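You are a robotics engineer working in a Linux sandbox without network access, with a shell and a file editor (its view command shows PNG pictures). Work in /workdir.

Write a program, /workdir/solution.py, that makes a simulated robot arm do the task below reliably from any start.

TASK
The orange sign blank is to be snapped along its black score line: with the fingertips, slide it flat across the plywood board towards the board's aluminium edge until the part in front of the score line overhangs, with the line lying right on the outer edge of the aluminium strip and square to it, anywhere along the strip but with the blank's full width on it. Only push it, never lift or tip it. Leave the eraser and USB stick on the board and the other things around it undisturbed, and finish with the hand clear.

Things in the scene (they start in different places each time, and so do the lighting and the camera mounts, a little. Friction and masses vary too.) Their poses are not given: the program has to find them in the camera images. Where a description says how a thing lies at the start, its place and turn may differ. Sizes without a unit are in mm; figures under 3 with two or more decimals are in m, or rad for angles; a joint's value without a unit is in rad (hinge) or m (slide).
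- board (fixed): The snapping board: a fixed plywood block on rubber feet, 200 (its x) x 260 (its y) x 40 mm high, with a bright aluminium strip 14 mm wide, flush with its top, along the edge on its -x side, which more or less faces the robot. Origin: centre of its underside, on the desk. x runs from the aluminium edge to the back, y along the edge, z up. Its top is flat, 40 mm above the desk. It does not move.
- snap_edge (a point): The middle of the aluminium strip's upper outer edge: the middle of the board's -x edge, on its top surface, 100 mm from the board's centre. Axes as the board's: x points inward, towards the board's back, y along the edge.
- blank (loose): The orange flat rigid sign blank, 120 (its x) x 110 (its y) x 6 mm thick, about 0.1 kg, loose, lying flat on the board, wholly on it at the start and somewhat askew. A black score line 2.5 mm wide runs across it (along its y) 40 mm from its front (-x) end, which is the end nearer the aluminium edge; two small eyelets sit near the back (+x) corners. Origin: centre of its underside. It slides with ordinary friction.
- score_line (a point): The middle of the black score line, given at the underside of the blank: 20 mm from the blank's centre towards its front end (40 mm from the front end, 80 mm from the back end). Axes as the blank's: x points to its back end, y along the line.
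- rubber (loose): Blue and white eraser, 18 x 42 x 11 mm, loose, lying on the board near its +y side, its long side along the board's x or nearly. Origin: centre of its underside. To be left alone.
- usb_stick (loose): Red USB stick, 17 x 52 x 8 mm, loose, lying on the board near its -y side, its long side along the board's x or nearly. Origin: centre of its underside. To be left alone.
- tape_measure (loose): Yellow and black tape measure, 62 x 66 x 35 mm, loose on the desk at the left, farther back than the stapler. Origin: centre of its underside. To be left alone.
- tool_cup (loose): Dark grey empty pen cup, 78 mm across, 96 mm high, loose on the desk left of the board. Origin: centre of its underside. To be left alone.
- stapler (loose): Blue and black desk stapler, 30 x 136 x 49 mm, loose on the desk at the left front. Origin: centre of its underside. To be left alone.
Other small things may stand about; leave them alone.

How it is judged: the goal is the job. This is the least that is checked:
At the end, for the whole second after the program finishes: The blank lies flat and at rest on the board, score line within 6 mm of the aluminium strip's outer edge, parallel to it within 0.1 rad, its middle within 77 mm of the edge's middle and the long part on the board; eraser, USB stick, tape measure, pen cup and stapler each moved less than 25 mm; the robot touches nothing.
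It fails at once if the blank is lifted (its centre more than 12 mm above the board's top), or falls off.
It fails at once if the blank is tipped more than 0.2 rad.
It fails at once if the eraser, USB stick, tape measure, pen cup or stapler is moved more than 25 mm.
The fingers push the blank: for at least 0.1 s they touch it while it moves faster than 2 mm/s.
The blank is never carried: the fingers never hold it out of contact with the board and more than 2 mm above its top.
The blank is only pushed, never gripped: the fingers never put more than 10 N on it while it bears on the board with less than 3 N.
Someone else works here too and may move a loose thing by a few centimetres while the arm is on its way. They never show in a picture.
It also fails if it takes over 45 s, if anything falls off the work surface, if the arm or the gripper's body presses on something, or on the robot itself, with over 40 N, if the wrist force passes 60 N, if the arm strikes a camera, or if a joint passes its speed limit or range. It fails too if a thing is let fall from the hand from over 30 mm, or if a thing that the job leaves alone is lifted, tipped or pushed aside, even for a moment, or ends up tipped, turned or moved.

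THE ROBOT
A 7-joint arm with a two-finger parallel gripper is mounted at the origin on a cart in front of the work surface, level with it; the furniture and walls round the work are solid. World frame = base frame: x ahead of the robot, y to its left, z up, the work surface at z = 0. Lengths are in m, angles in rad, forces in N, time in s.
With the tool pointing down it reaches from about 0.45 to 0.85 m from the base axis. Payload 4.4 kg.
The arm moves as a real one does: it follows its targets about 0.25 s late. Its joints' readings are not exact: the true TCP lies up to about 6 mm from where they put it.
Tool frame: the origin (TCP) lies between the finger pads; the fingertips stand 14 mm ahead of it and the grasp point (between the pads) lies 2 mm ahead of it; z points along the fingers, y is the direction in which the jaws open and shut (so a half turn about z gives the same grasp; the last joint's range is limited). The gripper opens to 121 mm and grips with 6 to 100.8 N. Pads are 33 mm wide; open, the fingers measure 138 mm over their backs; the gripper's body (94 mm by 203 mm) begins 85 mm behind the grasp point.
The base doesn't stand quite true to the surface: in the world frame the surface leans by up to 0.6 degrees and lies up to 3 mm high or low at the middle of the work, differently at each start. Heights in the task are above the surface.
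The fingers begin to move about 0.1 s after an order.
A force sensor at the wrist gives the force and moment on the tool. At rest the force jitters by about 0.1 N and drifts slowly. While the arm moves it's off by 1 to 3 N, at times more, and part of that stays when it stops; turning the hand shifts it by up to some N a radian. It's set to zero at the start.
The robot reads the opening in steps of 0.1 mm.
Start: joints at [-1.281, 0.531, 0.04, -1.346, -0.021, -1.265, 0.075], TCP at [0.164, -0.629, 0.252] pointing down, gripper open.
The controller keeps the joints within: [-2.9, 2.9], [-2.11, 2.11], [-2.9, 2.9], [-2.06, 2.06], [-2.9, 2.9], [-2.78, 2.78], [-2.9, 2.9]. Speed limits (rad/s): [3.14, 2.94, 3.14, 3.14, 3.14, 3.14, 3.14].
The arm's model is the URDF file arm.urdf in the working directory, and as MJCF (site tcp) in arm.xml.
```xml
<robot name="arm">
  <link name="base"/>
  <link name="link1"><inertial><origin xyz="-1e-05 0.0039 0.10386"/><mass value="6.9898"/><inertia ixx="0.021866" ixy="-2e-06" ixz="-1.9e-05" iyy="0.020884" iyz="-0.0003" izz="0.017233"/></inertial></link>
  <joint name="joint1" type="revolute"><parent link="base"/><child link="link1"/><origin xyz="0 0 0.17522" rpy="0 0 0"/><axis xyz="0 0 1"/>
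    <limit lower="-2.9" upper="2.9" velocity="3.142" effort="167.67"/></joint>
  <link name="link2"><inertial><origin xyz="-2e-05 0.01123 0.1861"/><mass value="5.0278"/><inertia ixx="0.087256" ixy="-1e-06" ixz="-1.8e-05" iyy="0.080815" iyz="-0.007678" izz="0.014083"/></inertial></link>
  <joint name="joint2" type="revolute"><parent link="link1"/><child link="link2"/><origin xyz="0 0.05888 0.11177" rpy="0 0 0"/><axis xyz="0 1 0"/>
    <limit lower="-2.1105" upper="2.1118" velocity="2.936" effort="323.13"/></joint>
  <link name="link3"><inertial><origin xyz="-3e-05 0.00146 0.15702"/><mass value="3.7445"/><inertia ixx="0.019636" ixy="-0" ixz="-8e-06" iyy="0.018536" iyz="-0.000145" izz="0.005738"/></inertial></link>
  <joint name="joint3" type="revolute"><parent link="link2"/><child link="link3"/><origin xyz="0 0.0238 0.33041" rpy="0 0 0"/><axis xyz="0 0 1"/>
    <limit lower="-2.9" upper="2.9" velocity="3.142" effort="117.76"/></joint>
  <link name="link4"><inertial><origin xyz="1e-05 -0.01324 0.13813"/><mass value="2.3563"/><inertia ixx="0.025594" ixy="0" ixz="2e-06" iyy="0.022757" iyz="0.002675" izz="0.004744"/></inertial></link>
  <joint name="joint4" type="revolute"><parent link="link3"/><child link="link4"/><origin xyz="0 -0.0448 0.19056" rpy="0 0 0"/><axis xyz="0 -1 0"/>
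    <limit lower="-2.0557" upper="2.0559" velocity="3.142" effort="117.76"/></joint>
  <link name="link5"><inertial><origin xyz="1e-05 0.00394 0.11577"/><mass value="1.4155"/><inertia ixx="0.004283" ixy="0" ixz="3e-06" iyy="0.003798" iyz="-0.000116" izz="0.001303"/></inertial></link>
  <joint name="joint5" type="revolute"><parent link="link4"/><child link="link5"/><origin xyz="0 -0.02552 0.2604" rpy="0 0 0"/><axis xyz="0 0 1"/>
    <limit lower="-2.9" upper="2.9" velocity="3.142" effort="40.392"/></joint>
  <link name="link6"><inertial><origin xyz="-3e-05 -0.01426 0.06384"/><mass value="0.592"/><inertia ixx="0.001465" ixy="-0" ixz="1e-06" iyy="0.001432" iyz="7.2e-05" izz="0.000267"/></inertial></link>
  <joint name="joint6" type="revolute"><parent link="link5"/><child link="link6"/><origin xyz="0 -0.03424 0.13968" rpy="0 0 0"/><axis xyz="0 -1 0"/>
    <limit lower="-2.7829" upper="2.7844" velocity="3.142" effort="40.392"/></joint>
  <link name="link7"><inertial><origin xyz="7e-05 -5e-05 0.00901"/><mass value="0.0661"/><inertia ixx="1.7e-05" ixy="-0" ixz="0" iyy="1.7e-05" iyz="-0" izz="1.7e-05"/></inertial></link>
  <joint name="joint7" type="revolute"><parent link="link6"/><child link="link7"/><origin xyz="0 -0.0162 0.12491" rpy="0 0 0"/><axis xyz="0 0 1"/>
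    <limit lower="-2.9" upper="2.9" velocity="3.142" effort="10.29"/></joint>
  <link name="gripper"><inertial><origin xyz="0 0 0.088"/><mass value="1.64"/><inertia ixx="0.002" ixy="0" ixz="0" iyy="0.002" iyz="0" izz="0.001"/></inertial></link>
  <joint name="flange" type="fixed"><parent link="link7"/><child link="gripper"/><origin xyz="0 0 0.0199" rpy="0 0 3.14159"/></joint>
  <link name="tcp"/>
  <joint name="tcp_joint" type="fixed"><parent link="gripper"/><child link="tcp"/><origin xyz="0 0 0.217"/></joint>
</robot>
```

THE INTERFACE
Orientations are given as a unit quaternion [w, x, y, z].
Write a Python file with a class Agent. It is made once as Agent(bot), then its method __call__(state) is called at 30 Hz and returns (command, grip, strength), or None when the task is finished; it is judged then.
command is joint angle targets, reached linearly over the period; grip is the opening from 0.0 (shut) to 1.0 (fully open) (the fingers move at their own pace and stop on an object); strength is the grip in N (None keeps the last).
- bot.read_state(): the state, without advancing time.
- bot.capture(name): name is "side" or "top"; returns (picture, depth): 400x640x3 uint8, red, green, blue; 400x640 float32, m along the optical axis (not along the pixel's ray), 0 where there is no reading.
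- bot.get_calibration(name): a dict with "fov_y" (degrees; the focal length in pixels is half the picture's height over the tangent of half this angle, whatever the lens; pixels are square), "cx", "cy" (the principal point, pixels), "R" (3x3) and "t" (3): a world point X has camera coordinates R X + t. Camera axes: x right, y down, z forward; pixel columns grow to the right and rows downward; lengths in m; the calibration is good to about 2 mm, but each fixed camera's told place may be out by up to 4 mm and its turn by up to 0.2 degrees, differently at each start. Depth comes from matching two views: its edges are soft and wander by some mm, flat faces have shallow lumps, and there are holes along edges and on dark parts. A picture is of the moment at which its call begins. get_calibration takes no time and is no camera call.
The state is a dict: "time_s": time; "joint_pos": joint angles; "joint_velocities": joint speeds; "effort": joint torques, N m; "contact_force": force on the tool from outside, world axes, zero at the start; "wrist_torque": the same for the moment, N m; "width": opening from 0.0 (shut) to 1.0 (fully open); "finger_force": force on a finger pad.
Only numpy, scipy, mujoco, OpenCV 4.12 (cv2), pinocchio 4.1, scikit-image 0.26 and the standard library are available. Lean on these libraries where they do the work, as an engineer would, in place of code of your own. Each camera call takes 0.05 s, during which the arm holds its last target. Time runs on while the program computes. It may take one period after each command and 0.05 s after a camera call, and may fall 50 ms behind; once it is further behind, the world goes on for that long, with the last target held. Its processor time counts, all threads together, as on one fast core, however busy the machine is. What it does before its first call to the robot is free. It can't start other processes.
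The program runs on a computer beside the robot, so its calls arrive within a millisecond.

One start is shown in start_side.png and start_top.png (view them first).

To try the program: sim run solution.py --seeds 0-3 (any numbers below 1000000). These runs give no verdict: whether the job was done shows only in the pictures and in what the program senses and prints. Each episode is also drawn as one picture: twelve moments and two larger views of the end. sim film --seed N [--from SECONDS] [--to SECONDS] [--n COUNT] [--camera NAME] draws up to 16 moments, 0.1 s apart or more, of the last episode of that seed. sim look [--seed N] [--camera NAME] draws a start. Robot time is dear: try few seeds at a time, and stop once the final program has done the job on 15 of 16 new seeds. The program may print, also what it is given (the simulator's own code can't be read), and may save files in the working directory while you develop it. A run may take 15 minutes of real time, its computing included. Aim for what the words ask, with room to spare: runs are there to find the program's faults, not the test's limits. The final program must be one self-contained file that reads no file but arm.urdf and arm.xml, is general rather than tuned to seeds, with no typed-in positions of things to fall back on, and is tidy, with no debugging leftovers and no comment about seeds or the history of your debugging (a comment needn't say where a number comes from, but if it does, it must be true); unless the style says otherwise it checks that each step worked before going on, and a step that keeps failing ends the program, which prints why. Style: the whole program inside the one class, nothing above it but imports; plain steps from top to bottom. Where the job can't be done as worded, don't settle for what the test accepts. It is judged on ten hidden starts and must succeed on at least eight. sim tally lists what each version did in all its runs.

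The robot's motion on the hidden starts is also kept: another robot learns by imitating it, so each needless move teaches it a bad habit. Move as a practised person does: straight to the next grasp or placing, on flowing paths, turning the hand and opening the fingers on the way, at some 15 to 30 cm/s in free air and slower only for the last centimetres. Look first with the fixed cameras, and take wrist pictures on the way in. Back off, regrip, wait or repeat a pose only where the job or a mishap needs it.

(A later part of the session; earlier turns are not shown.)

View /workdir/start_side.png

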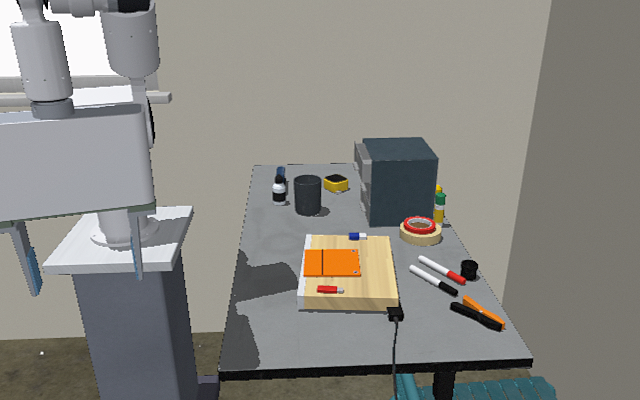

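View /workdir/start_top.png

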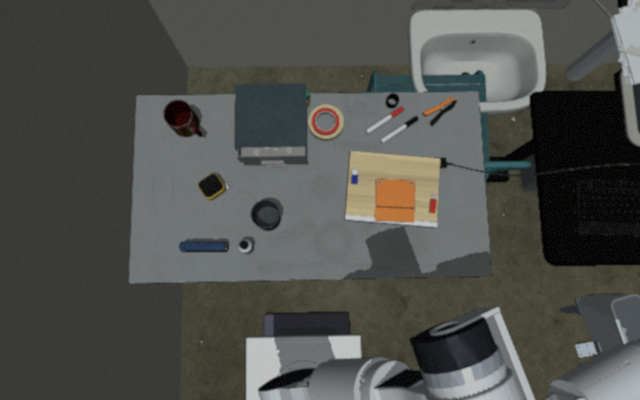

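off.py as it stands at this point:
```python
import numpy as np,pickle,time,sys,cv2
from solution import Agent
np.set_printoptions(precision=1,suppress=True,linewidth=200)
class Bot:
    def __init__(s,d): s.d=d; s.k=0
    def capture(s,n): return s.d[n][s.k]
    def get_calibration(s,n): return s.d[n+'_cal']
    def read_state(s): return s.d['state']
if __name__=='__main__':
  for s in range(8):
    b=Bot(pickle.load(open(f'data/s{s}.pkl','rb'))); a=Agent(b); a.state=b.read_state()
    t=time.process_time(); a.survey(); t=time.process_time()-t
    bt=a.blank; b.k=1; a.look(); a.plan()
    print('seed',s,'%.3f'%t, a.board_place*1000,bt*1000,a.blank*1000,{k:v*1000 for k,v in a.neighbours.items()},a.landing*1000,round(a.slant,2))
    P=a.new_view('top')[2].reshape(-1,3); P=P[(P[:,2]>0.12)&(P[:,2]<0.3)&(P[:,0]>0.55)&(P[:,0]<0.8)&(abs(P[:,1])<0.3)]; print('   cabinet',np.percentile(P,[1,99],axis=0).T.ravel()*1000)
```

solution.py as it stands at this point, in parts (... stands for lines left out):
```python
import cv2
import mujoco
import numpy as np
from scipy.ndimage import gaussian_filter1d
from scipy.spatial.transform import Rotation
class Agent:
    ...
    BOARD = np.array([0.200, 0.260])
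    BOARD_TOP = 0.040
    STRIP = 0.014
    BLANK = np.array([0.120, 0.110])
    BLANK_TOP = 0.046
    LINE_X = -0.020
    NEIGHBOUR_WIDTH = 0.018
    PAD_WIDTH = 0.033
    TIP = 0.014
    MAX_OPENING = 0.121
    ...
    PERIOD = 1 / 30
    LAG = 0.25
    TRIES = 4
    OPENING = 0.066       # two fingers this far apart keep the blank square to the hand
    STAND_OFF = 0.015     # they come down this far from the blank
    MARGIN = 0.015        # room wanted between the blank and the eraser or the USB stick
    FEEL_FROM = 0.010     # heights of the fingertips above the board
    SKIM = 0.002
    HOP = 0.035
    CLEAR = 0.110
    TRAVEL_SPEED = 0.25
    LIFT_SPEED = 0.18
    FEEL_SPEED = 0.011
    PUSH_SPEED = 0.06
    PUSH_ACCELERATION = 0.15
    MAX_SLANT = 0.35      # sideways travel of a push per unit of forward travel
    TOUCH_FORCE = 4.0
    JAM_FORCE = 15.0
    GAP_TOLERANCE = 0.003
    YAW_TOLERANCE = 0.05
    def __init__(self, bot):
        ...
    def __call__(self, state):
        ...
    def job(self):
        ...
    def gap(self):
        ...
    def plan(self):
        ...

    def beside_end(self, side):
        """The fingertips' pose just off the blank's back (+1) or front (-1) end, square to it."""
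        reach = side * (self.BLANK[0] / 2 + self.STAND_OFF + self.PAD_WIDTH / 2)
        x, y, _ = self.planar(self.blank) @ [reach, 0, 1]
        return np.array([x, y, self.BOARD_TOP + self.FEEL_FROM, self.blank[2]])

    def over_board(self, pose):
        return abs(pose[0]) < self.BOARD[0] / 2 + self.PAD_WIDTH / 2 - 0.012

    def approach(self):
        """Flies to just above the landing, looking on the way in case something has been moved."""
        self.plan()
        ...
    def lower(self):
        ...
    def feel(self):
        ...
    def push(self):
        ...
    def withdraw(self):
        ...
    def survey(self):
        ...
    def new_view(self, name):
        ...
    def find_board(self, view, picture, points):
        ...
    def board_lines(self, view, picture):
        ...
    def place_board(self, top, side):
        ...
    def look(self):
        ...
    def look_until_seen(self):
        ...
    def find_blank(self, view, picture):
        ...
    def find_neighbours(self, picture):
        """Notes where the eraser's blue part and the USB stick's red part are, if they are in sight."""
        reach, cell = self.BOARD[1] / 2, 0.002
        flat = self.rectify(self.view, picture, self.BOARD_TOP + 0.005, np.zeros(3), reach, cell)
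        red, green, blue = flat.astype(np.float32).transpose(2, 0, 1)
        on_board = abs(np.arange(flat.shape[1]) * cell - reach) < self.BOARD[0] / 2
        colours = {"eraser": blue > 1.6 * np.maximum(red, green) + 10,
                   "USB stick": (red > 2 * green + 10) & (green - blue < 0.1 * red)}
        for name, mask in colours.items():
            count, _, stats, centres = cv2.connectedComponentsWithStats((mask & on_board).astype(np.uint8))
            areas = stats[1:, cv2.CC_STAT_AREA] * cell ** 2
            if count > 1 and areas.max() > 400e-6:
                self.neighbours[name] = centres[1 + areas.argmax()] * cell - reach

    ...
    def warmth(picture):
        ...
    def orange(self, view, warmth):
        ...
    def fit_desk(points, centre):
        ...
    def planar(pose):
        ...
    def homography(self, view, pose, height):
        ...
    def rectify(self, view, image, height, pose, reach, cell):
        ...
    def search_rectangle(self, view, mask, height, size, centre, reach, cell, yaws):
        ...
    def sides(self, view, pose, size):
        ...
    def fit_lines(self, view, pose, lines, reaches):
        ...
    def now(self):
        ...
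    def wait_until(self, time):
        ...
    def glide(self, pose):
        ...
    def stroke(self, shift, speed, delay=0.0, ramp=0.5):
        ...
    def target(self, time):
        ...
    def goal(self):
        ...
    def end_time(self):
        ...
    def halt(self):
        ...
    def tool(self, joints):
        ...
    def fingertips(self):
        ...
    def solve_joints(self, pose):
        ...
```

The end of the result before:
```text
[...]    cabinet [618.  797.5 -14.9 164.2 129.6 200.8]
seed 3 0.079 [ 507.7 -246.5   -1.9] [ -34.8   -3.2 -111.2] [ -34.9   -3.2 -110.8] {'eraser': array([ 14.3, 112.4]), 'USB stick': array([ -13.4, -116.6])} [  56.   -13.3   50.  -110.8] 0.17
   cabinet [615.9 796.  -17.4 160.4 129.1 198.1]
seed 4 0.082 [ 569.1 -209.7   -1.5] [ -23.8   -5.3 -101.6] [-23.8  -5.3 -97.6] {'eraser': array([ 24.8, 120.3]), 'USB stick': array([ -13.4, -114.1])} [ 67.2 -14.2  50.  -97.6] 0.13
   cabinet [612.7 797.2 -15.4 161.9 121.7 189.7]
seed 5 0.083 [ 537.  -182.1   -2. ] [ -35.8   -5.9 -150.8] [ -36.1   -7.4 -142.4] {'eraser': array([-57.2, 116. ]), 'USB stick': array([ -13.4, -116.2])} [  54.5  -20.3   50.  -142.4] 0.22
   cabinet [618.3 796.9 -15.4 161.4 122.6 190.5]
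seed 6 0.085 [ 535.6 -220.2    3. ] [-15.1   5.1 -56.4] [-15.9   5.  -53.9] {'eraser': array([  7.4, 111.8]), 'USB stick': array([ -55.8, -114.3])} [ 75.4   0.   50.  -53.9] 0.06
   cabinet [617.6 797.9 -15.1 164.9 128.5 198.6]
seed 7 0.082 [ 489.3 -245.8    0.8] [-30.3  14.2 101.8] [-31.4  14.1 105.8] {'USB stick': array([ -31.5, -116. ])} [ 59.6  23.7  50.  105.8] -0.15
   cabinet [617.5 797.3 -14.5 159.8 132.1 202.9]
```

```bash
cd /workdir; cat > v7.py <<'E'
from off import *
for s in range(8):
    b=Bot(pickle.load(open(f'data/s{s}.pkl','rb'))); a=Agent(b); a.state=b.read_state(); a.survey()
    f=a.rectify(a.view,b.capture('side')[0],0.045,np.zeros(3),0.13,0.002).astype(float); r,g,bl=f.transpose(2,0,1)
    m=bl>1.25*np.maximum(r,g)+10; m2=(r>2*g+10)&(g-bl<0.1*r); m3=(r>1.6*g+10)&(g-bl<0.1*r)
    print(s,m.sum()*4,(bl>1.6*np.maximum(r,g)+10).sum()*4,np.median(f[m],0),m2.sum()*4,m3.sum()*4,np.median(f[m2],0))
d=pickle.load(open('data/r_247576.pkl','rb')); im=d['pics'][15][2]
cv2.imwrite('z.png',cv2.resize(im[170:320,240:440],None,fx=6,fy=6,interpolation=0)[...,::-1])
m=(im[...,2]>1.15*im[...,0]+10); m[:,:300]=0; m[:225]=0; m[:,390:]=0; print(np.percentile(im[m],[10,50,90],axis=0))
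E
python3 v7.py
```

View /workdir/z.png

```text
0 704 632 [ 48.   69.  159.5] 872 876 [240.   57.   47.5]
1 852 744 [ 48.  68. 140.] 868 872 [237.  52.  40.]
2 728 640 [ 48.  71. 164.] 876 876 [241.  55.  45.]
3 812 652 [ 51.  74. 176.] 864 888 [245.  59.  49.]
4 664 424 [ 69.   80.5 169.5] 816 832 [241.  70.  56.]
5 748 688 [ 58.  78. 164.] 824 828 [252.  62.  48.]
6 816 712 [ 42.   64.5 164.5] 924 928 [234.  52.  43.]
7 572 376 [ 91.  99. 208.] 828 828 [253.  66.  54.]
[[ 67.   96.  115. ]
 [ 71.   99.  118. ]
 [ 78.7 100.7 120. ]]
```

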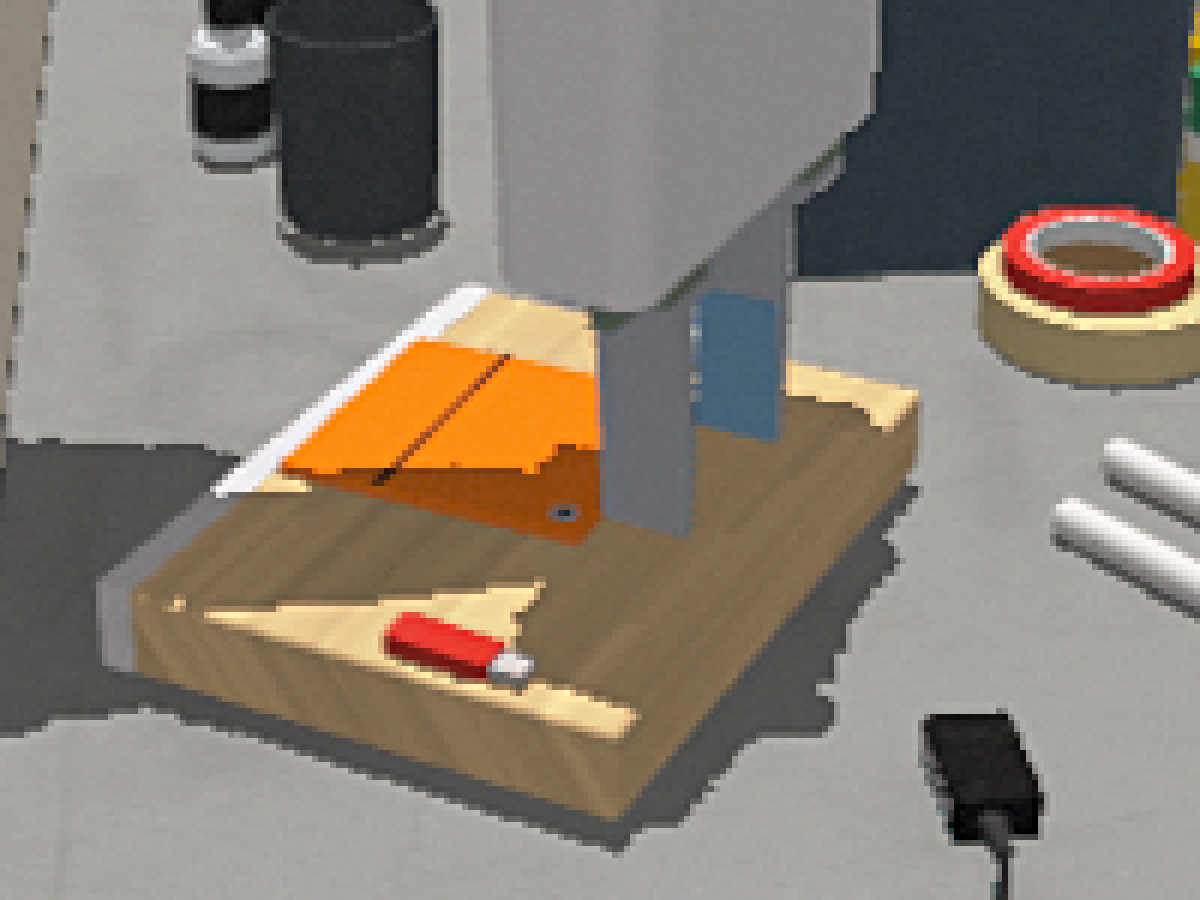

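```bash
cd /workdir; sed -i 's/blue > 1.6 \* np.maximum(red, green) + 10/blue > 1.4 * np.maximum(red, green) + 10/; s/areas.max() > 400e-6/areas.max() > 300e-6/' solution.py; python3 off.py | grep -c eraser; cat solution.py tail.txt > dev.py; sim run dev.py --seeds 4-7
```

```text
8
seed 4: ran (8.92 s)
  peaks (forces smoothed over 0.04 s; joint_speed as a share of its limit): {'wrist_N': 14.27, 'joint_speed': 0.11}
  printed:
    board [ 569.1 -209.5   -1.7] [  -0.9    5.1 -537. ] blank [ -23.8   -5.3 -101.6] [ 26.2 117.5] [ -13.5 -114.1]
    2.07 True blank [-23.8  -5.3 -98.2] gap 56.3 hand [  -7.3 -220.3  238.3 -352.1] [ 26.1 117.9] [ -13.4 -114.2]
    2.68 True blank [-23.8  -5.6 -98.3] gap 56.3 hand [  44.9  -77.   169.8 -176.3] [ 26.2 116.9] [ -13.6 -114. ]
    3.17 True blank [-23.7  -4.6 -99.5] gap 56.4 hand [  66.6  -17.    84.3 -104.7] [ 26.2 116.9] [ -13.4 -114.1]
    felt 4.08 0.04468876021198749
    4.12 True blank [-23.5  -4.7 -97.5] gap 56.6 hand [  67.3  -14.6   44.7 -101.7] [ 26.2 116.9] [ -13.4 -114.1]
    4.40 True blank [-23.5  -4.7 -97.9] gap 56.6 hand [  67.2  -14.7   45.  -101.2] [ 26.2 116.9] [ -13.5 -114.2]
    4.65 True blank [-23.5  -4.5 -96.8] gap 56.6 hand [  61.8  -14.2   46.  -101.2] [ 26.2 116.9] [ -13.4 -114.2]
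    4.90 True blank [-23.6  -4.3 -96.2] gap 56.5 hand [ 50.2 -12.6  46.6 -90.1] [ 26.2 116.9] [ -13.4 -114.2]
    5.15 True blank [-38.3  -5.8 -59.6] gap 41.7 hand [ 35.7 -11.2  46.8 -51.5] [ 26.2 116.9] [ -13.5 -114.2]
    5.40 True blank [-53.2  -6.6 -18.1] gap 26.8 hand [ 21.   -9.   46.7 -13.6] [ 26.  116.4] [ -13.3 -114.2]
    5.65 True blank [-67.9  -4.6  -4.4] gap 12.1 hand [ 6.3 -6.1 46.7  0.2] [ 26.3 116.7] [ -13.1 -114.3]
    5.90 True blank [-77.2  -4.6  -1.2] gap 2.8 hand [-3.  -5.6 46.8  0.5] [ 26.3 116.6] [ -13.4 -114.1]
    6.15 True blank [-79.5  -4.3  -1.5] gap 0.5 hand [-5.2 -5.5 46.7  0.1] [ 26.3 116.7] [ -13.5 -114.2]
    7.57 True blank [-80.2  -4.9  -7.1] gap -0.2 hand [ 14.2  -5.6 147.4  -0. ] [ 26.2 116.9] [ -13.4 -114.2]
    Done: the score line is -0.2 mm inside the edge, -0.007 rad off square, -5 mm along it
    saved 291109
seed 5: ran (9.12 s, 0.05 s of it while the program computed)
  peaks (forces smoothed over 0.04 s; joint_speed as a share of its limit): {'wrist_N': 15.32, 'joint_speed': 0.12}
  printed:
    board [ 537.  -182.1   -2. ] [  10.6   -0.8 -371.5] blank [ -35.8   -5.9 -150.8] [-57. 116.] [ -13.4 -116.1]
    2.08 True blank [ -36.    -6.9 -141.1] gap 44.2 hand [ -35.1 -219.5  245.3 -449.7] [-57. 116.] [ -13.4 -116.5]
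    2.70 True blank [ -36.2   -6.5 -148.9] gap 44.0 hand [  28.4  -80.5  171.1 -240.7] [-56.9 115.9] [ -13.2 -116.4]
    3.18 True blank [ -35.8   -5.1 -147.5] gap 44.4 hand [  53.6  -20.9   85.1 -152.8] [-56.8 115. ] [ -13.3 -116. ]
    felt 4.50 0.03993423934114154
    4.53 True blank [ -35.7   -5.1 -150.3] gap 44.6 hand [  54.7  -19.6   39.9 -150.9] [-59.6 113.6] [ -13.3 -116.1]
    4.82 True blank [ -35.6   -5.1 -150. ] gap 44.6 hand [  54.6  -19.7   40.2 -150.2] [-59.7 113.7] [ -13.3 -116. ]
    5.07 True blank [ -35.6   -5.2 -149.7] gap 44.6 hand [  49.2  -18.6   41.3 -150.2] [-61.1 112.3] [ -13.1 -116. ]
    5.32 True blank [ -35.5   -5.1 -147.6] gap 44.7 hand [  37.2  -16.3   41.8 -125.9] [-61.1 112.3] [ -13.4 -116. ]
    5.57 True blank [-49.1  -7.1 -57.8] gap 31.0 hand [ 23.2 -11.8  42.  -49.1] [-61.1 112.3] [ -13.4 -116. ]
    5.82 True blank [-63.8  -7.9 -16.6] gap 16.2 hand [  8.6  -9.6  42.  -10.4] [-61.1 112.3] [ -13.3 -116.2]
    6.07 True blank [-75.3  -5.3  -2.9] gap 4.7 hand [-2.8 -6.1 42.1 -0.2] [-61.1 112.3] [ -13.2 -116.1]
    6.32 True blank [-79.   -5.1  -1. ] gap 1.0 hand [-6.5 -5.4 42.   0.5] [-61.1 112.3] [ -13.4 -116. ]
    7.77 True blank [-80.   -5.3   0.2] gap 0.0 hand [ 12.3  -5.4 147.4  -0. ] [-56.8 115.1] [ -13.3 -116.1]
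    Done: the score line is +0.0 mm inside the edge, +0.000 rad off square, -5 mm along it
    saved 288284
seed 6: ran (9.78 s, 0.05 s of it while the program computed)
  peaks (forces smoothed over 0.04 s; joint_speed as a share of its limit): {'wrist_N': 13.47, 'joint_speed': 0.12}
  printed:
    board [ 535.6 -220.1    2.9] [   1.2    3.3 -300.4] blank [-15.1   5.1 -56.4] [  7.5 112.8] [ -55.7 -114.4]
    2.12 True blank [-15.9   4.8 -54. ] gap 64.1 hand [ -38.7 -186.   234.8 -411.7] [  7.5 112.8] [ -55.5 -114.9]
    2.73 True blank [-16.    3.6 -53.4] gap 64.1 hand [  42.6  -56.9  169.7 -163.2] [  7.5 112.6] [ -55.4 -114.4]
    3.22 True blank [-15.9   3.7 -52.9] gap 64.1 hand [ 75.3  -2.1  84.1 -61.2] [  7.5 112.5] [ -55.7 -114.3]
    felt 4.67 0.03861271274559438
    4.70 True blank [-16.    3.9 -54.2] gap 64.0 hand [ 76.3  -0.   38.6 -56.5] [  7.5 112.1] [ -55.5 -114.3]
    4.98 True blank [-16.    3.8 -54.2] gap 64.0 hand [ 76.2  -0.   38.9 -55.7] [  7.5 112. ] [ -55.6 -114.4]
    5.23 True blank [-15.8   3.9 -55.8] gap 64.2 hand [ 71.    1.   39.9 -55.2] [  6.8 111.3] [ -55.7 -114.4]
    5.48 True blank [-15.6   4.  -61.3] gap 64.4 hand [ 59.3   1.5  40.6 -50.4] [  6.3 107. ] [ -55.7 -114.4]
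    5.73 True blank [-23.8   3.5 -38.9] gap 56.2 hand [ 45.1   2.   40.8 -31.9] [  6.3 107. ] [ -55.6 -114.4]
    5.98 True blank [-38.8   2.9 -29.8] gap 41.2 hand [ 30.1   2.8  40.6 -11. ] [  6.3 107. ] [ -55.6 -114.4]
    6.23 True blank [-53.7   2.6 -10.4] gap 26.3 hand [15.1  3.8 40.6 -2.1] [  6.3 107. ] [ -55.5 -114.3]
    6.48 True blank [-68.3   2.6 -11.6] gap 11.7 hand [ 0.4  4.  40.7 -1.5] [  6.3 107. ] [ -55.6 -114.1]
    6.73 True blank [-77.2   3.7  -9.9] gap 2.8 hand [-8.5  5.  40.7 -0.6] [ 11.5 113.3] [ -55.5 -114.1]
    6.98 True blank [-79.3   4.   -7.6] gap 0.7 hand [-10.7   5.4  40.5  -0.1] [ 10.5 113.3] [ -55.8 -113.9]
    8.43 True blank [-80.2   4.   -5.8] gap -0.2 hand [  8.6   5.5 147.3   0.1] [  7.4 112.6] [ -56.  -114.2]
    Done: the score line is -0.2 mm inside the edge, -0.006 rad off square, +4 mm along it
    saved 555257
seed 7: ran (9.28 s)
  peaks (forces smoothed over 0.04 s; joint_speed as a share of its limit): {'wrist_N': 15.94, 'joint_speed': 0.12}
  printed:
    board [ 489.3 -245.8    0.8] [  11.6   -5.5 -418.5] blank [-30.3  14.2 101.8] [ 16.5 120.8] [ -31.5 -116.3]
    1.87 True blank [-31.3  13.6 110.1] gap 48.9 hand [ -20.6 -182.2  243.2 -306.2] [ 16.5 119.4] [ -31.  -116.9]
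    2.48 True blank [-31.2  12.9 109.2] gap 48.9 hand [ 36.6 -40.7 172.  -23.7] [ 17.8 115.6] [ -31.4 -116. ]
    2.97 True blank [-31.5  15.6 103.5] gap 48.6 hand [59.9 22.  86.4 98. ] [ 17.8 115.6] [ -31.5 -116.2]
    felt 4.42 0.038645879260197524
    4.45 True blank [-31.6  15.8 102.5] gap 48.6 hand [ 60.7  23.5  38.7 101.8] [ 17.8 115.6] [ -31.4 -116.2]
    4.73 True blank [-31.5  15.8 102.3] gap 48.6 hand [ 60.6  23.5  38.9 102.8] [ 17.8 115.6] [ -31.5 -116.1]
    4.98 True blank [-31.3  15.7  99.6] gap 48.8 hand [ 55.3  23.6  40.  103.3] [ 17.8 115.6] [ -31.4 -116.3]
    5.23 True blank [-31.   15.9  96.4] gap 49.1 hand [43.7 20.7 40.6 86.2] [ 17.8 115.6] [ -31.6 -116.2]
    5.48 True blank [-43.1  18.7  24.4] gap 36.9 hand [29.4 18.2 40.8 38.2] [ 17.8 115.6] [ -31.5 -116.1]
    5.73 True blank [-57.8  19.4  -4.8] gap 22.2 hand [14.5 16.7 40.7  8.2] [ 17.8 115.6] [ -31.5 -116. ]
    5.98 True blank [-71.6  18.   -7.9] gap 8.4 hand [ 0.7 15.  40.7  1.4] [ 18.2 116.7] [ -31.5 -116. ]
    6.23 True blank [-78.3  17.1  -6.6] gap 1.7 hand [-6.  14.3 40.7  1.2] [ 17.3 117.3] [ -31.3 -116.3]
    6.48 True blank [-79.4  16.5 -11. ] gap 0.6 hand [-7.3 13.7 40.6  0.3] [ 17.5 117.8] [ -31.4 -116.2]
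    7.93 True blank [-80.3  15.8 -13.5] gap -0.3 hand [ 12.3  13.3 147.3  -0.2] [ 17.3 117.5] [ -31.4 -116.2]
    Done: the score line is -0.3 mm inside the edge, -0.014 rad off square, +16 mm along it
    saved 506439
seed 4 drawn, picture: /workdir/pics/film_13_4.png
seed 5 drawn, picture: /workdir/pics/film_13_5.png
seed 6 drawn, picture: /workdir/pics/film_13_6.png
seed 7 drawn, picture: /workdir/pics/film_13_7.png
4 run
```

```bash
cd /workdir; cat > inj.txt <<'E'


_Dev = Agent
class Agent(_Dev):
    def __init__(s, bot):
        super().__init__(bot)
        k = int(abs(bot.get_calibration('top')['t'][0]) * 1e7)
        s.mode = {331921: 'late', 205443: 'over', 274856: 'noroom', 247576: 'later'}[k]; s.pushes = 0
        print('MODE', s.mode)
    def look(s):
        r = super().look()
        if r and s.now() < {'late': 2.9, 'later': 3.6}.get(s.mode, 0):
            s.blank = s.blank + ([0.015, 0.03, 0.1] if s.mode == 'late' else [0.02, -0.025, 0.05])
        return r
    def over_board(s, p):
        return super().over_board(p) and not (s.mode == 'noroom' and p[0] > 0) or (s.mode == 'noroom' and p[0] < 0)
    def beside_end(s, side):
        p = super().beside_end(side)
        if s.mode == 'noroom' and side < 0 and s.floor is None: p[0], p[1], p[3] = -0.001, 0.0, 0.0; p[0] = -0.0001
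        return p
    def push(s):
        s.pushes += 1
        if s.mode == 'over' and s.pushes == 1: s.aim = -0.008
        yield from super().push()
E
python3 - <<'E'
s=open('/workdir/inj.txt').read()
a=s.index("    def over_board"); b=s.index("    def push")
# no-room case: pretend the blank lies 55 mm further back only for choosing the plan is not physical, so push it back for real first
s=s[:a]+'''    def job(s):
        if s.mode == 'noroom':
            s.survey(); s.joints = np.array(s.state['joint_pos']); s.origin = s.fingertips()
            yield from s.approach(); yield from s.lower(); yield from s.withdraw()
            s.side, s.aim, s.slant = -1, 0.105, 0.1
            s.glide(s.beside_end(-1)); yield from s.wait_until(s.end_time())
            s.stroke([0, 0, s.floor + s.SKIM - s.goal()[2], 0], 0.03); yield from s.wait_until(s.end_time()); s.halt()
            yield from s.push(); yield from s.withdraw(); s.look(); s.floor = None; s.halt()
            print('SET UP'); s.survey = lambda: None
        yield from super().job()
'''+s[b:]
open('/workdir/inj.txt','w').write(s)
E
cat solution.py tail.txt inj.txt > dev.py; sim run dev.py --seeds 0-3 | cut -c1-130
```

```text
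seed 0: ran (11.52 s, 0.06 s of it while the program computed)
  peaks (forces smoothed over 0.04 s; joint_speed as a share of its limit): {'wrist_N': 14.46, 'joint_speed': 0.12}
  printed:
    MODE later
    board [ 505.7 -245.1    1.8] [   7.2    2.  -589.4] blank [-19.1  16.3  76.5] [ -8.3 116. ] [  28.8 -117.5]
    1.96 True blank [-20.   16.4  67.6] gap 60.1 hand [  15.2 -190.3  239.3 -246. ] [ -8.2 116. ] [  28.7 -117.4]
    2.58 True blank [-20.   16.6  67.5] gap 60.0 hand [ 68.  -59.1 169.7   5.3] [ -8.3 116. ] [  28.9 -117.3]
    3.06 True blank [-19.9  16.3  63.9] gap 60.1 hand [ 90.5   0.1  85.7 113.3] [ -8.3 116. ] [  28.7 -117.1]
    felt 4.41 0.03972833151828814
    4.44 True blank [-19.9  15.9  65.5] gap 60.2 hand [ 90.9   2.1  39.7 117.6] [ -8.3 116. ] [  28.7 -117.1]
    Another approach is needed: the blank has been moved
    5.06 True blank [-19.9  15.8  64.4] gap 60.2 hand [ 89.2   4.1  66.2 108.8] [ -8.3 116. ] [  28.9 -117.1]
    5.31 True blank [-19.8  15.6  65.1] gap 60.3 hand [77.5 16.4 71.5 81.9] [ -9.2 115. ] [  28.1 -116.9]
    felt 6.66 0.039708239127417486
    6.69 True blank [-19.7  15.4  63.5] gap 60.4 hand [71.4 21.9 39.7 65.5] [ -9.2 115. ] [  28.4 -117.1]
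    6.97 True blank [-19.6  15.4  63. ] gap 60.4 hand [71.4 21.8 39.9 66.1] [ -9.2 115. ] [  28.4 -117.2]
    7.22 True blank [-19.6  15.7  63.5] gap 60.5 hand [66.  21.4 41.  65.9] [ -9.2 115. ] [  28.8 -117.5]
    7.47 True blank [-19.6  15.8  66.8] gap 60.5 hand [54.4 20.4 41.7 58.7] [ -9.2 115. ] [  28.9 -117.5]
    7.72 True blank [-31.3  18.2  26.3] gap 48.7 hand [40.2 19.5 41.8 35.1] [ -9.2 115. ] [  29.  -117.4]
    7.97 True blank [-46.6  19.    1.9] gap 33.4 hand [25.3 18.5 41.8 10.8] [ -9.2 115. ] [  28.8 -117.4]
    8.22 True blank [-61.6  18.8  -5.8] gap 18.4 hand [10.3 17.3 41.7  2. ] [ -9.2 115. ] [  28.7 -117.2]
    8.47 True blank [-74.3  18.   -9.2] gap 5.7 hand [-2.4 16.2 41.8  0.4] [ -3.4 118.2] [  28.7 -117.2]
    8.72 True blank [-78.8  17.6  -8.8] gap 1.2 hand [-6.9 15.9 41.7  0.1] [ -5.6 117.5] [  28.7 -117.4]
    10.18 True blank [-79.8  16.7  -5.9] gap 0.2 hand [ 11.9  15.7 147.4  -0.1] [ -8.3 116. ] [  29.  -117.4]
    Done: the score line is +0.2 mm inside the edge, -0.006 rad off square, +17 mm along it
    saved 247576
seed 1: ran (9.71 s, 0.06 s of it while the program computed)
  peaks (forces smoothed over 0.04 s; joint_speed as a share of its limit): {'wrist_N': 20.72, 'joint_speed': 0.14}
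  printed:
    MODE late
    board [ 506.3 -160.7   -0. ] [  1.1   8.7 157.5] blank [-30.   -3.4 -28.6] [ -2.2 114. ] [ -22.3 -115.4]
    2.26 True blank [-29.8  -3.3 -29.3] gap 50.2 hand [-105.1 -149.   235.1 -538.5] [ -2.2 114. ] [ -22.4 -115.3]
    2.88 True blank [-29.4  -4.6 -23.7] gap 50.6 hand [  23.4  -23.2  169.2 -111.5] [ -2.6 112.2] [ -22.4 -115.4]
    3.49 True blank [-29.7  -3.3 -28.2] gap 50.3 hand [64.8  2.6 84.4 -1.5] [ -2.7 112.7] [ -22.4 -115.4]
    felt 4.84 0.039687546357384265
    4.88 True blank [-29.7  -3.5 -30.2] gap 50.3 hand [ 62.   -6.8  39.7 -23.7] [ -2.5 112.5] [ -22.6 -115.4]
    5.16 True blank [-29.7  -3.4 -29.3] gap 50.3 hand [ 62.1  -6.8  40.  -22.6] [ -2.4 112.3] [ -22.6 -115.4]
    5.41 True blank [-29.7  -3.6 -30.6] gap 50.3 hand [ 56.7  -6.1  41.1 -22.4] [ -2.5 112.2] [ -22.5 -115.5]
    5.66 True blank [-29.6  -3.6 -30.6] gap 50.4 hand [ 45.2  -5.8  41.6 -19.5] [ -2.5 112.2] [ -22.6 -115.4]
    5.91 True blank [-39.6  -4.9 -19.2] gap 40.4 hand [30.8 -5.5 41.8 -9.6] [ -2.5 112.2] [ -22.6 -115.4]
    6.16 True blank [-54.4  -4.5 -13.2] gap 25.6 hand [15.9 -4.9 41.7 -1.9] [ -2.6 112. ] [ -22.4 -115.4]
    6.41 True blank [-69.   -4.7 -10.5] gap 11.0 hand [ 1.3 -4.3 41.7 -0.3] [ -3.9 112.6] [ -22.4 -115.3]
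    6.66 True blank [-77.6  -4.2  -7.1] gap 2.4 hand [-7.3 -4.  41.8 -0.2] [ -8.7 112.7] [ -22.5 -115.4]
    6.91 True blank [-79.3  -4.3  -6.3] gap 0.7 hand [-9.  -3.8 41.7  0.1] [ -9.5 112.7] [ -22.5 -115.4]
    8.36 True blank [-79.8  -4.   -6. ] gap 0.2 hand [ 10.3  -3.7 147.4   0. ] [ -2.6 112.3] [ -22.4 -115.4]
    Done: the score line is +0.2 mm inside the edge, -0.006 rad off square, -4 mm along it
    saved 331921
seed 2: stopped at 23.68 s: the force at the wrist passed 60 N (23.68 s, 0.06 s of it while the program computed)
  peaks (forces smoothed over 0.04 s; joint_speed as a share of its limit): {'wrist_N': 60.19, 'joint_speed': 0.24}
  printed:
    MODE over
    board [ 548.9 -227.3    1.1] [  11.9   -1.7 -527.9] blank [ -23.6    8.9 -139.7] [-34.8 115.7] [ -12.9 -114.5]
    2.06 True blank [ -24.1    9.1 -141.7] gap 56.1 hand [  -7.4 -205.9  242.7 -384.2] [-34.6 115.5] [ -12.9 -114.3]
    2.67 True blank [ -24.1    9.2 -141.6] gap 56.1 hand [  46.1  -62.8  168.3 -210.3] [-33.9 114.4] [ -12.9 -114.2]
    3.16 True blank [ -23.8    9.6 -140.2] gap 56.3 hand [  66.5   -5.5   82.6 -141.9] [-34.7 115.6] [ -12.8 -114.3]
    felt 4.71 0.03727876498735386
    4.74 True blank [ -23.7    9.7 -140.3] gap 56.5 hand [  67.    -3.8   37.2 -139.9] [-34.7 115.6] [ -13.  -114.4]
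    5.03 True blank [ -23.7    9.7 -140.8] gap 56.5 hand [  66.9   -3.8   37.5 -139.3] [-34.7 115.6] [ -12.9 -114.3]
    5.28 True blank [ -23.6    9.7 -139.2] gap 56.6 hand [  61.5   -3.1   38.6 -139.3] [-34.7 115.6] [ -12.9 -114.3]
    5.53 True blank [ -23.5    9.7 -138.4] gap 56.7 hand [  49.9   -1.    39.3 -127.3] [-34.7 115.6] [ -12.8 -114.4]
    5.78 True blank [-35.3   8.4 -94.3] gap 44.8 hand [ 35.6   1.6  39.4 -81.6] [-34.7 115.6] [ -12.9 -114.3]
    6.03 True blank [-50.3   7.8 -38.1] gap 29.7 hand [ 20.7   5.   39.3 -27.2] [-34.7 115.6] [ -12.8 -114.3]
    6.28 True blank [-64.9   7.9 -12.8] gap 15.1 hand [ 6.   6.9 39.3 -4.5] [-34.7 115.6] [ -12.8 -114.4]
    6.53 True blank [-79.   10.9  -9.4] gap 1.0 hand [-8.2 10.1 39.4  0.6] [-34.7 115.6] [ -12.8 -114.3]
    6.78 True blank [-86.3  12.   -8.5] gap -6.3 hand [-15.3  11.1  39.4   0.4] [-34.7 115.6] [ -12.8 -114.2]
    7.03 True blank [-87.7  12.   -7.6] gap -7.7 hand [-16.8  11.2  39.2   0.1] [-34.7 115.6] [ -12.7 -114.2]
    8.47 True blank [-88.3  11.2  -6.2] gap -8.3 hand [  2.9  11.1 147.2  -0.1] [-34.8 115.6] [ -12.8 -114.4]
    Another push is needed: the score line is -8.3 mm inside the edge, -0.006 rad off square, +11 mm along it
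    9.09 True blank [-88.3  11.1  -6.6] gap -8.3 hand [-26.6  11.4 149.7  -0.8] [-34.7 115.6] [ -12.7 -114.2]
    9.71 True blank [-88.3  11.1  -6.5] gap -8.3 hand [-98.6  30.1 154.3 -10. ] [-34.8 115.6] [ -12.9 -114. ]
    9.96 True blank [-88.3  11.1  -6.9] gap -8.3 hand [-78.5  43.1 132.7 -13.9] [-34.8 115.7] [ -12.8 -113.9]
    10.78 True blank [-88.4  11.9 -14. ] gap -8.4 hand [-95.3  39.3  73.1   1.2] [-34.8 115.7] [ -13.1 -114.2]
    11.06 True blank [-88.1  11.9 -10.7] gap -8.1 hand [-106.4   35.4   65.4    4.7] [-34.8 115.7] [ -13.1 -114.2]
    11.31 True blank [-88.8  11.6  -4.8] gap -8.8 hand [-117.5   29.7   58.7    5.1] [-34.8 115.6] [ -13.1 -114.2]
    11.56 True blank [-88.9  11.    1.5] gap -8.9 hand [-129.5   21.1   50.     5.8] [-34.8 115.7] [ -13.  -114.1]
    11.81 True blank [-89.4  11.7  44.7] gap -9.4 hand [-139.    13.6   42.3    3.4] [-34.7 115.6] [ -13.  -114.2]
    12.06 False blank [-89.4  11.7  44.7] gap -9.4 hand [-139.    13.6   42.3    3.4] [-34.7 115.5] [ -13.1 -114. ]
    12.31 True blank [-88.5  13.8 246.1] gap -7.9 hand [-136.6    9.5   39.5   -0.4] [-34.7 115.6] [ -12.9 -114. ]
    12.56 True blank [-88.9  13.4 243. ] gap -8.4 hand [-136.5    9.4   39.4   -0.4] [-34.7 115.6] [ -12.9 -114.1]
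    12.81 False blank [-88.9  13.4 243. ] gap -8.4 hand [-136.5    9.4   39.4   -0.4] [-34.7 115.6] [ -12.9 -113.9]
    13.06 False blank [-88.9  13.4 243. ] gap -8.4 hand [-136.5    9.4   39.4   -0.4] [-34.7 115.6] [ -12.8 -114.1]
    13.31 False blank [-88.9  13.4 243. ] gap -8.4 hand [-136.5    9.4   39.4   -0.4] [-34.6 115.5] [ -13.  -114.2]
    14.96 True blank [-95.9  10.1 129.7] gap -15.7 hand [-156.6    9.6  147.3    0.3] [-34.8 115.7] [ -13.2 -114.1]
    Another push is needed: the score line is -15.7 mm inside the edge, +0.130 rad off square, +10 mm along it
    15.57 True blank [-95.9  10.1 129.4] gap -15.7 hand [-178.5    1.   150.5   91.5] [-34.7 115.5] [ -13.2 -114.4]
    16.19 True blank [-95.9  10.1 129.6] gap -15.7 hand [-151.4    9.4  109.9  140.3] [-34.7 115.6] [ -13.2 -114.3]
    17.01 True blank [-96.3  10.4 134.1] gap -16.1 hand [-135.5   13.4   57.5  147.2] [-34.7 115.6] [ -13. -114.]
    17.29 True blank [-96.3   9.9 138.2] gap -16.1 hand [-140.2   11.8   53.6  147. ] [-34.6 115.5] [ -13.2 -113.9]
    17.54 True blank [-96.2  10.2 130.1] gap -16.1 hand [-147.4    9.3   49.5  143.2] [-34.7 115.6] [ -13.1 -114.1]
    17.79 True blank [-96.4  10.6 137.2] gap -16.2 hand [-158.1    5.    42.6  113.1] [-34.8 115.7] [ -13.1 -114.1]
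    18.04 True blank [-98.2  10.2 226.2] gap -17.7 hand [-153.3    5.    39.8   46.1] [-34.7 115.6] [ -12.7 -113.8]
    18.29 False blank [-98.2  10.2 226.2] gap -17.7 hand [-153.3    5.    39.8   46.1] [-34.7 115.6] [ -13.  -114.1]
    18.54 False blank [-98.2  10.2 226.2] gap -17.7 hand [-153.3    5.    39.8   46.1] [-34.8 115.7] [ -12.8 -114.1]
    The push met resistance
    20.02 True blank [-93.4  18.5 417.1] gap -11.7 hand [-127.7   14.2  147.3    0.1] [-34.7 115.6] [ -13.1 -114.1]
    Another push is needed: the score line is -11.7 mm inside the edge, +0.417 rad off square, +19 mm along it
    20.64 True blank [-93.5  18.8 417.4] gap -11.8 hand [-144.9    2.6  150.1  147.1] [-34.7 115.5] [ -13.  -114.4]
    21.26 True blank [-93.   18.2 421.9] gap -11.2 hand [-168.1  -15.7  100.5  414.5] [-34.7 115.6] [ -13.  -114.4]
    22.07 True blank [-93.9  19.3 420.6] gap -12.2 hand [-148.   -11.8   50.   428.5] [-34.6 115.5] [ -12.8 -113.9]
    22.36 True blank [-94.   19.4 419.4] gap -12.2 hand [-149.7  -12.2   47.3  428.5] [-34.8 115.7] [ -12.8 -113.8]
    22.61 True blank [-93.9  19.2 419.7] gap -12.2 hand [-155.6  -12.8   44.   424. ] [-34.6 115.5] [ -12.8 -113.9]
    22.86 True blank [-93.7  10.9 379.3] gap -12.3 hand [-157.8  -11.8   40.1  337. ] [-34.7 115.6] [ -13. -114.]
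    23.11 True blank [-94.3   9.3 489.3] gap -12.0 hand [-146.3   -8.1   38.9  123.9] [-34.7 115.6] [ -12.8 -114.1]
    23.36 False blank [-94.3   9.3 489.3] gap -12.0 hand [-146.3   -8.1   38.9  123.9] [-34.8 115.7] [ -12.9 -114.1]
    The push met resistance
seed 3: stopped at 9.57 s: the force at the wrist passed 60 N (9.57 s, 0.07 s of it while the program computed)
  peaks (forces smoothed over 0.04 s; joint_speed as a share of its limit): {'wrist_N': 60.1, 'joint_speed': 0.19}
  printed:
    MODE noroom
    board [ 507.7 -246.6   -1.9] [   2.2  -11.2 -134.8] blank [ -34.8   -3.2 -111.2] [ 14.2 112.6] [ -13.2 -116.6]
    1.93 True blank [ -35.    -4.2 -110. ] gap 45.1 hand [ -80.5 -179.2  243.5 -541.1] [ 14.2 112.7] [ -13.4 -117.2]
    2.55 True blank [ -35.3   -4.9 -109.6] gap 44.9 hand [  17.3  -62.3  167.1 -235.4] [ 14.2 112.5] [ -12.8 -116.8]
    3.03 True blank [ -35.1   -3.  -112.1] gap 45.0 hand [  55.1  -14.3   81.9 -115.2] [ 14.3 112.5] [ -13.2 -116.5]
    felt 4.45 0.038782678531206365
    4.48 True blank [ -35.1   -3.  -111.9] gap 45.0 hand [  56.2  -13.3   38.8 -111.2] [ 11.6 111.8] [ -13.4 -116.5]
    8.53 True blank [ -35.4   -4.1 -106.3] gap 44.7 hand [ -70.2  -10.2   60.2 -105.6] [ 14.3 112.6] [ -13.4 -116.5]
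    8.78 True blank [ -35.4   -3.8 -107.3] gap 44.7 hand [ -79.6   -5.1   54.6 -106.2] [ 14.2 112.6] [ -13.3 -116.5]
    9.03 True blank [ -35.3   -3.8 -105.7] gap 44.8 hand [-89.1   2.9  47.1 -97. ] [ 14.3 112.5] [ -13.4 -116.6]
    9.28 True blank [ -35.2   -3.4 -102.6] gap 44.9 hand [-89.4   4.8  45.3 -63.2] [ 14.4 112.5] [ -13.4 -116.5]
seed 0 drawn, picture: /workdir/pics/film_17_0.png
seed 1 drawn, picture: /workdir/pics/film_17_1.png
seed 2 drawn, picture: /workdir/pics/film_17_2.png
seed 3 drawn, picture: /workdir/pics/film_17_3.png
4 run
```

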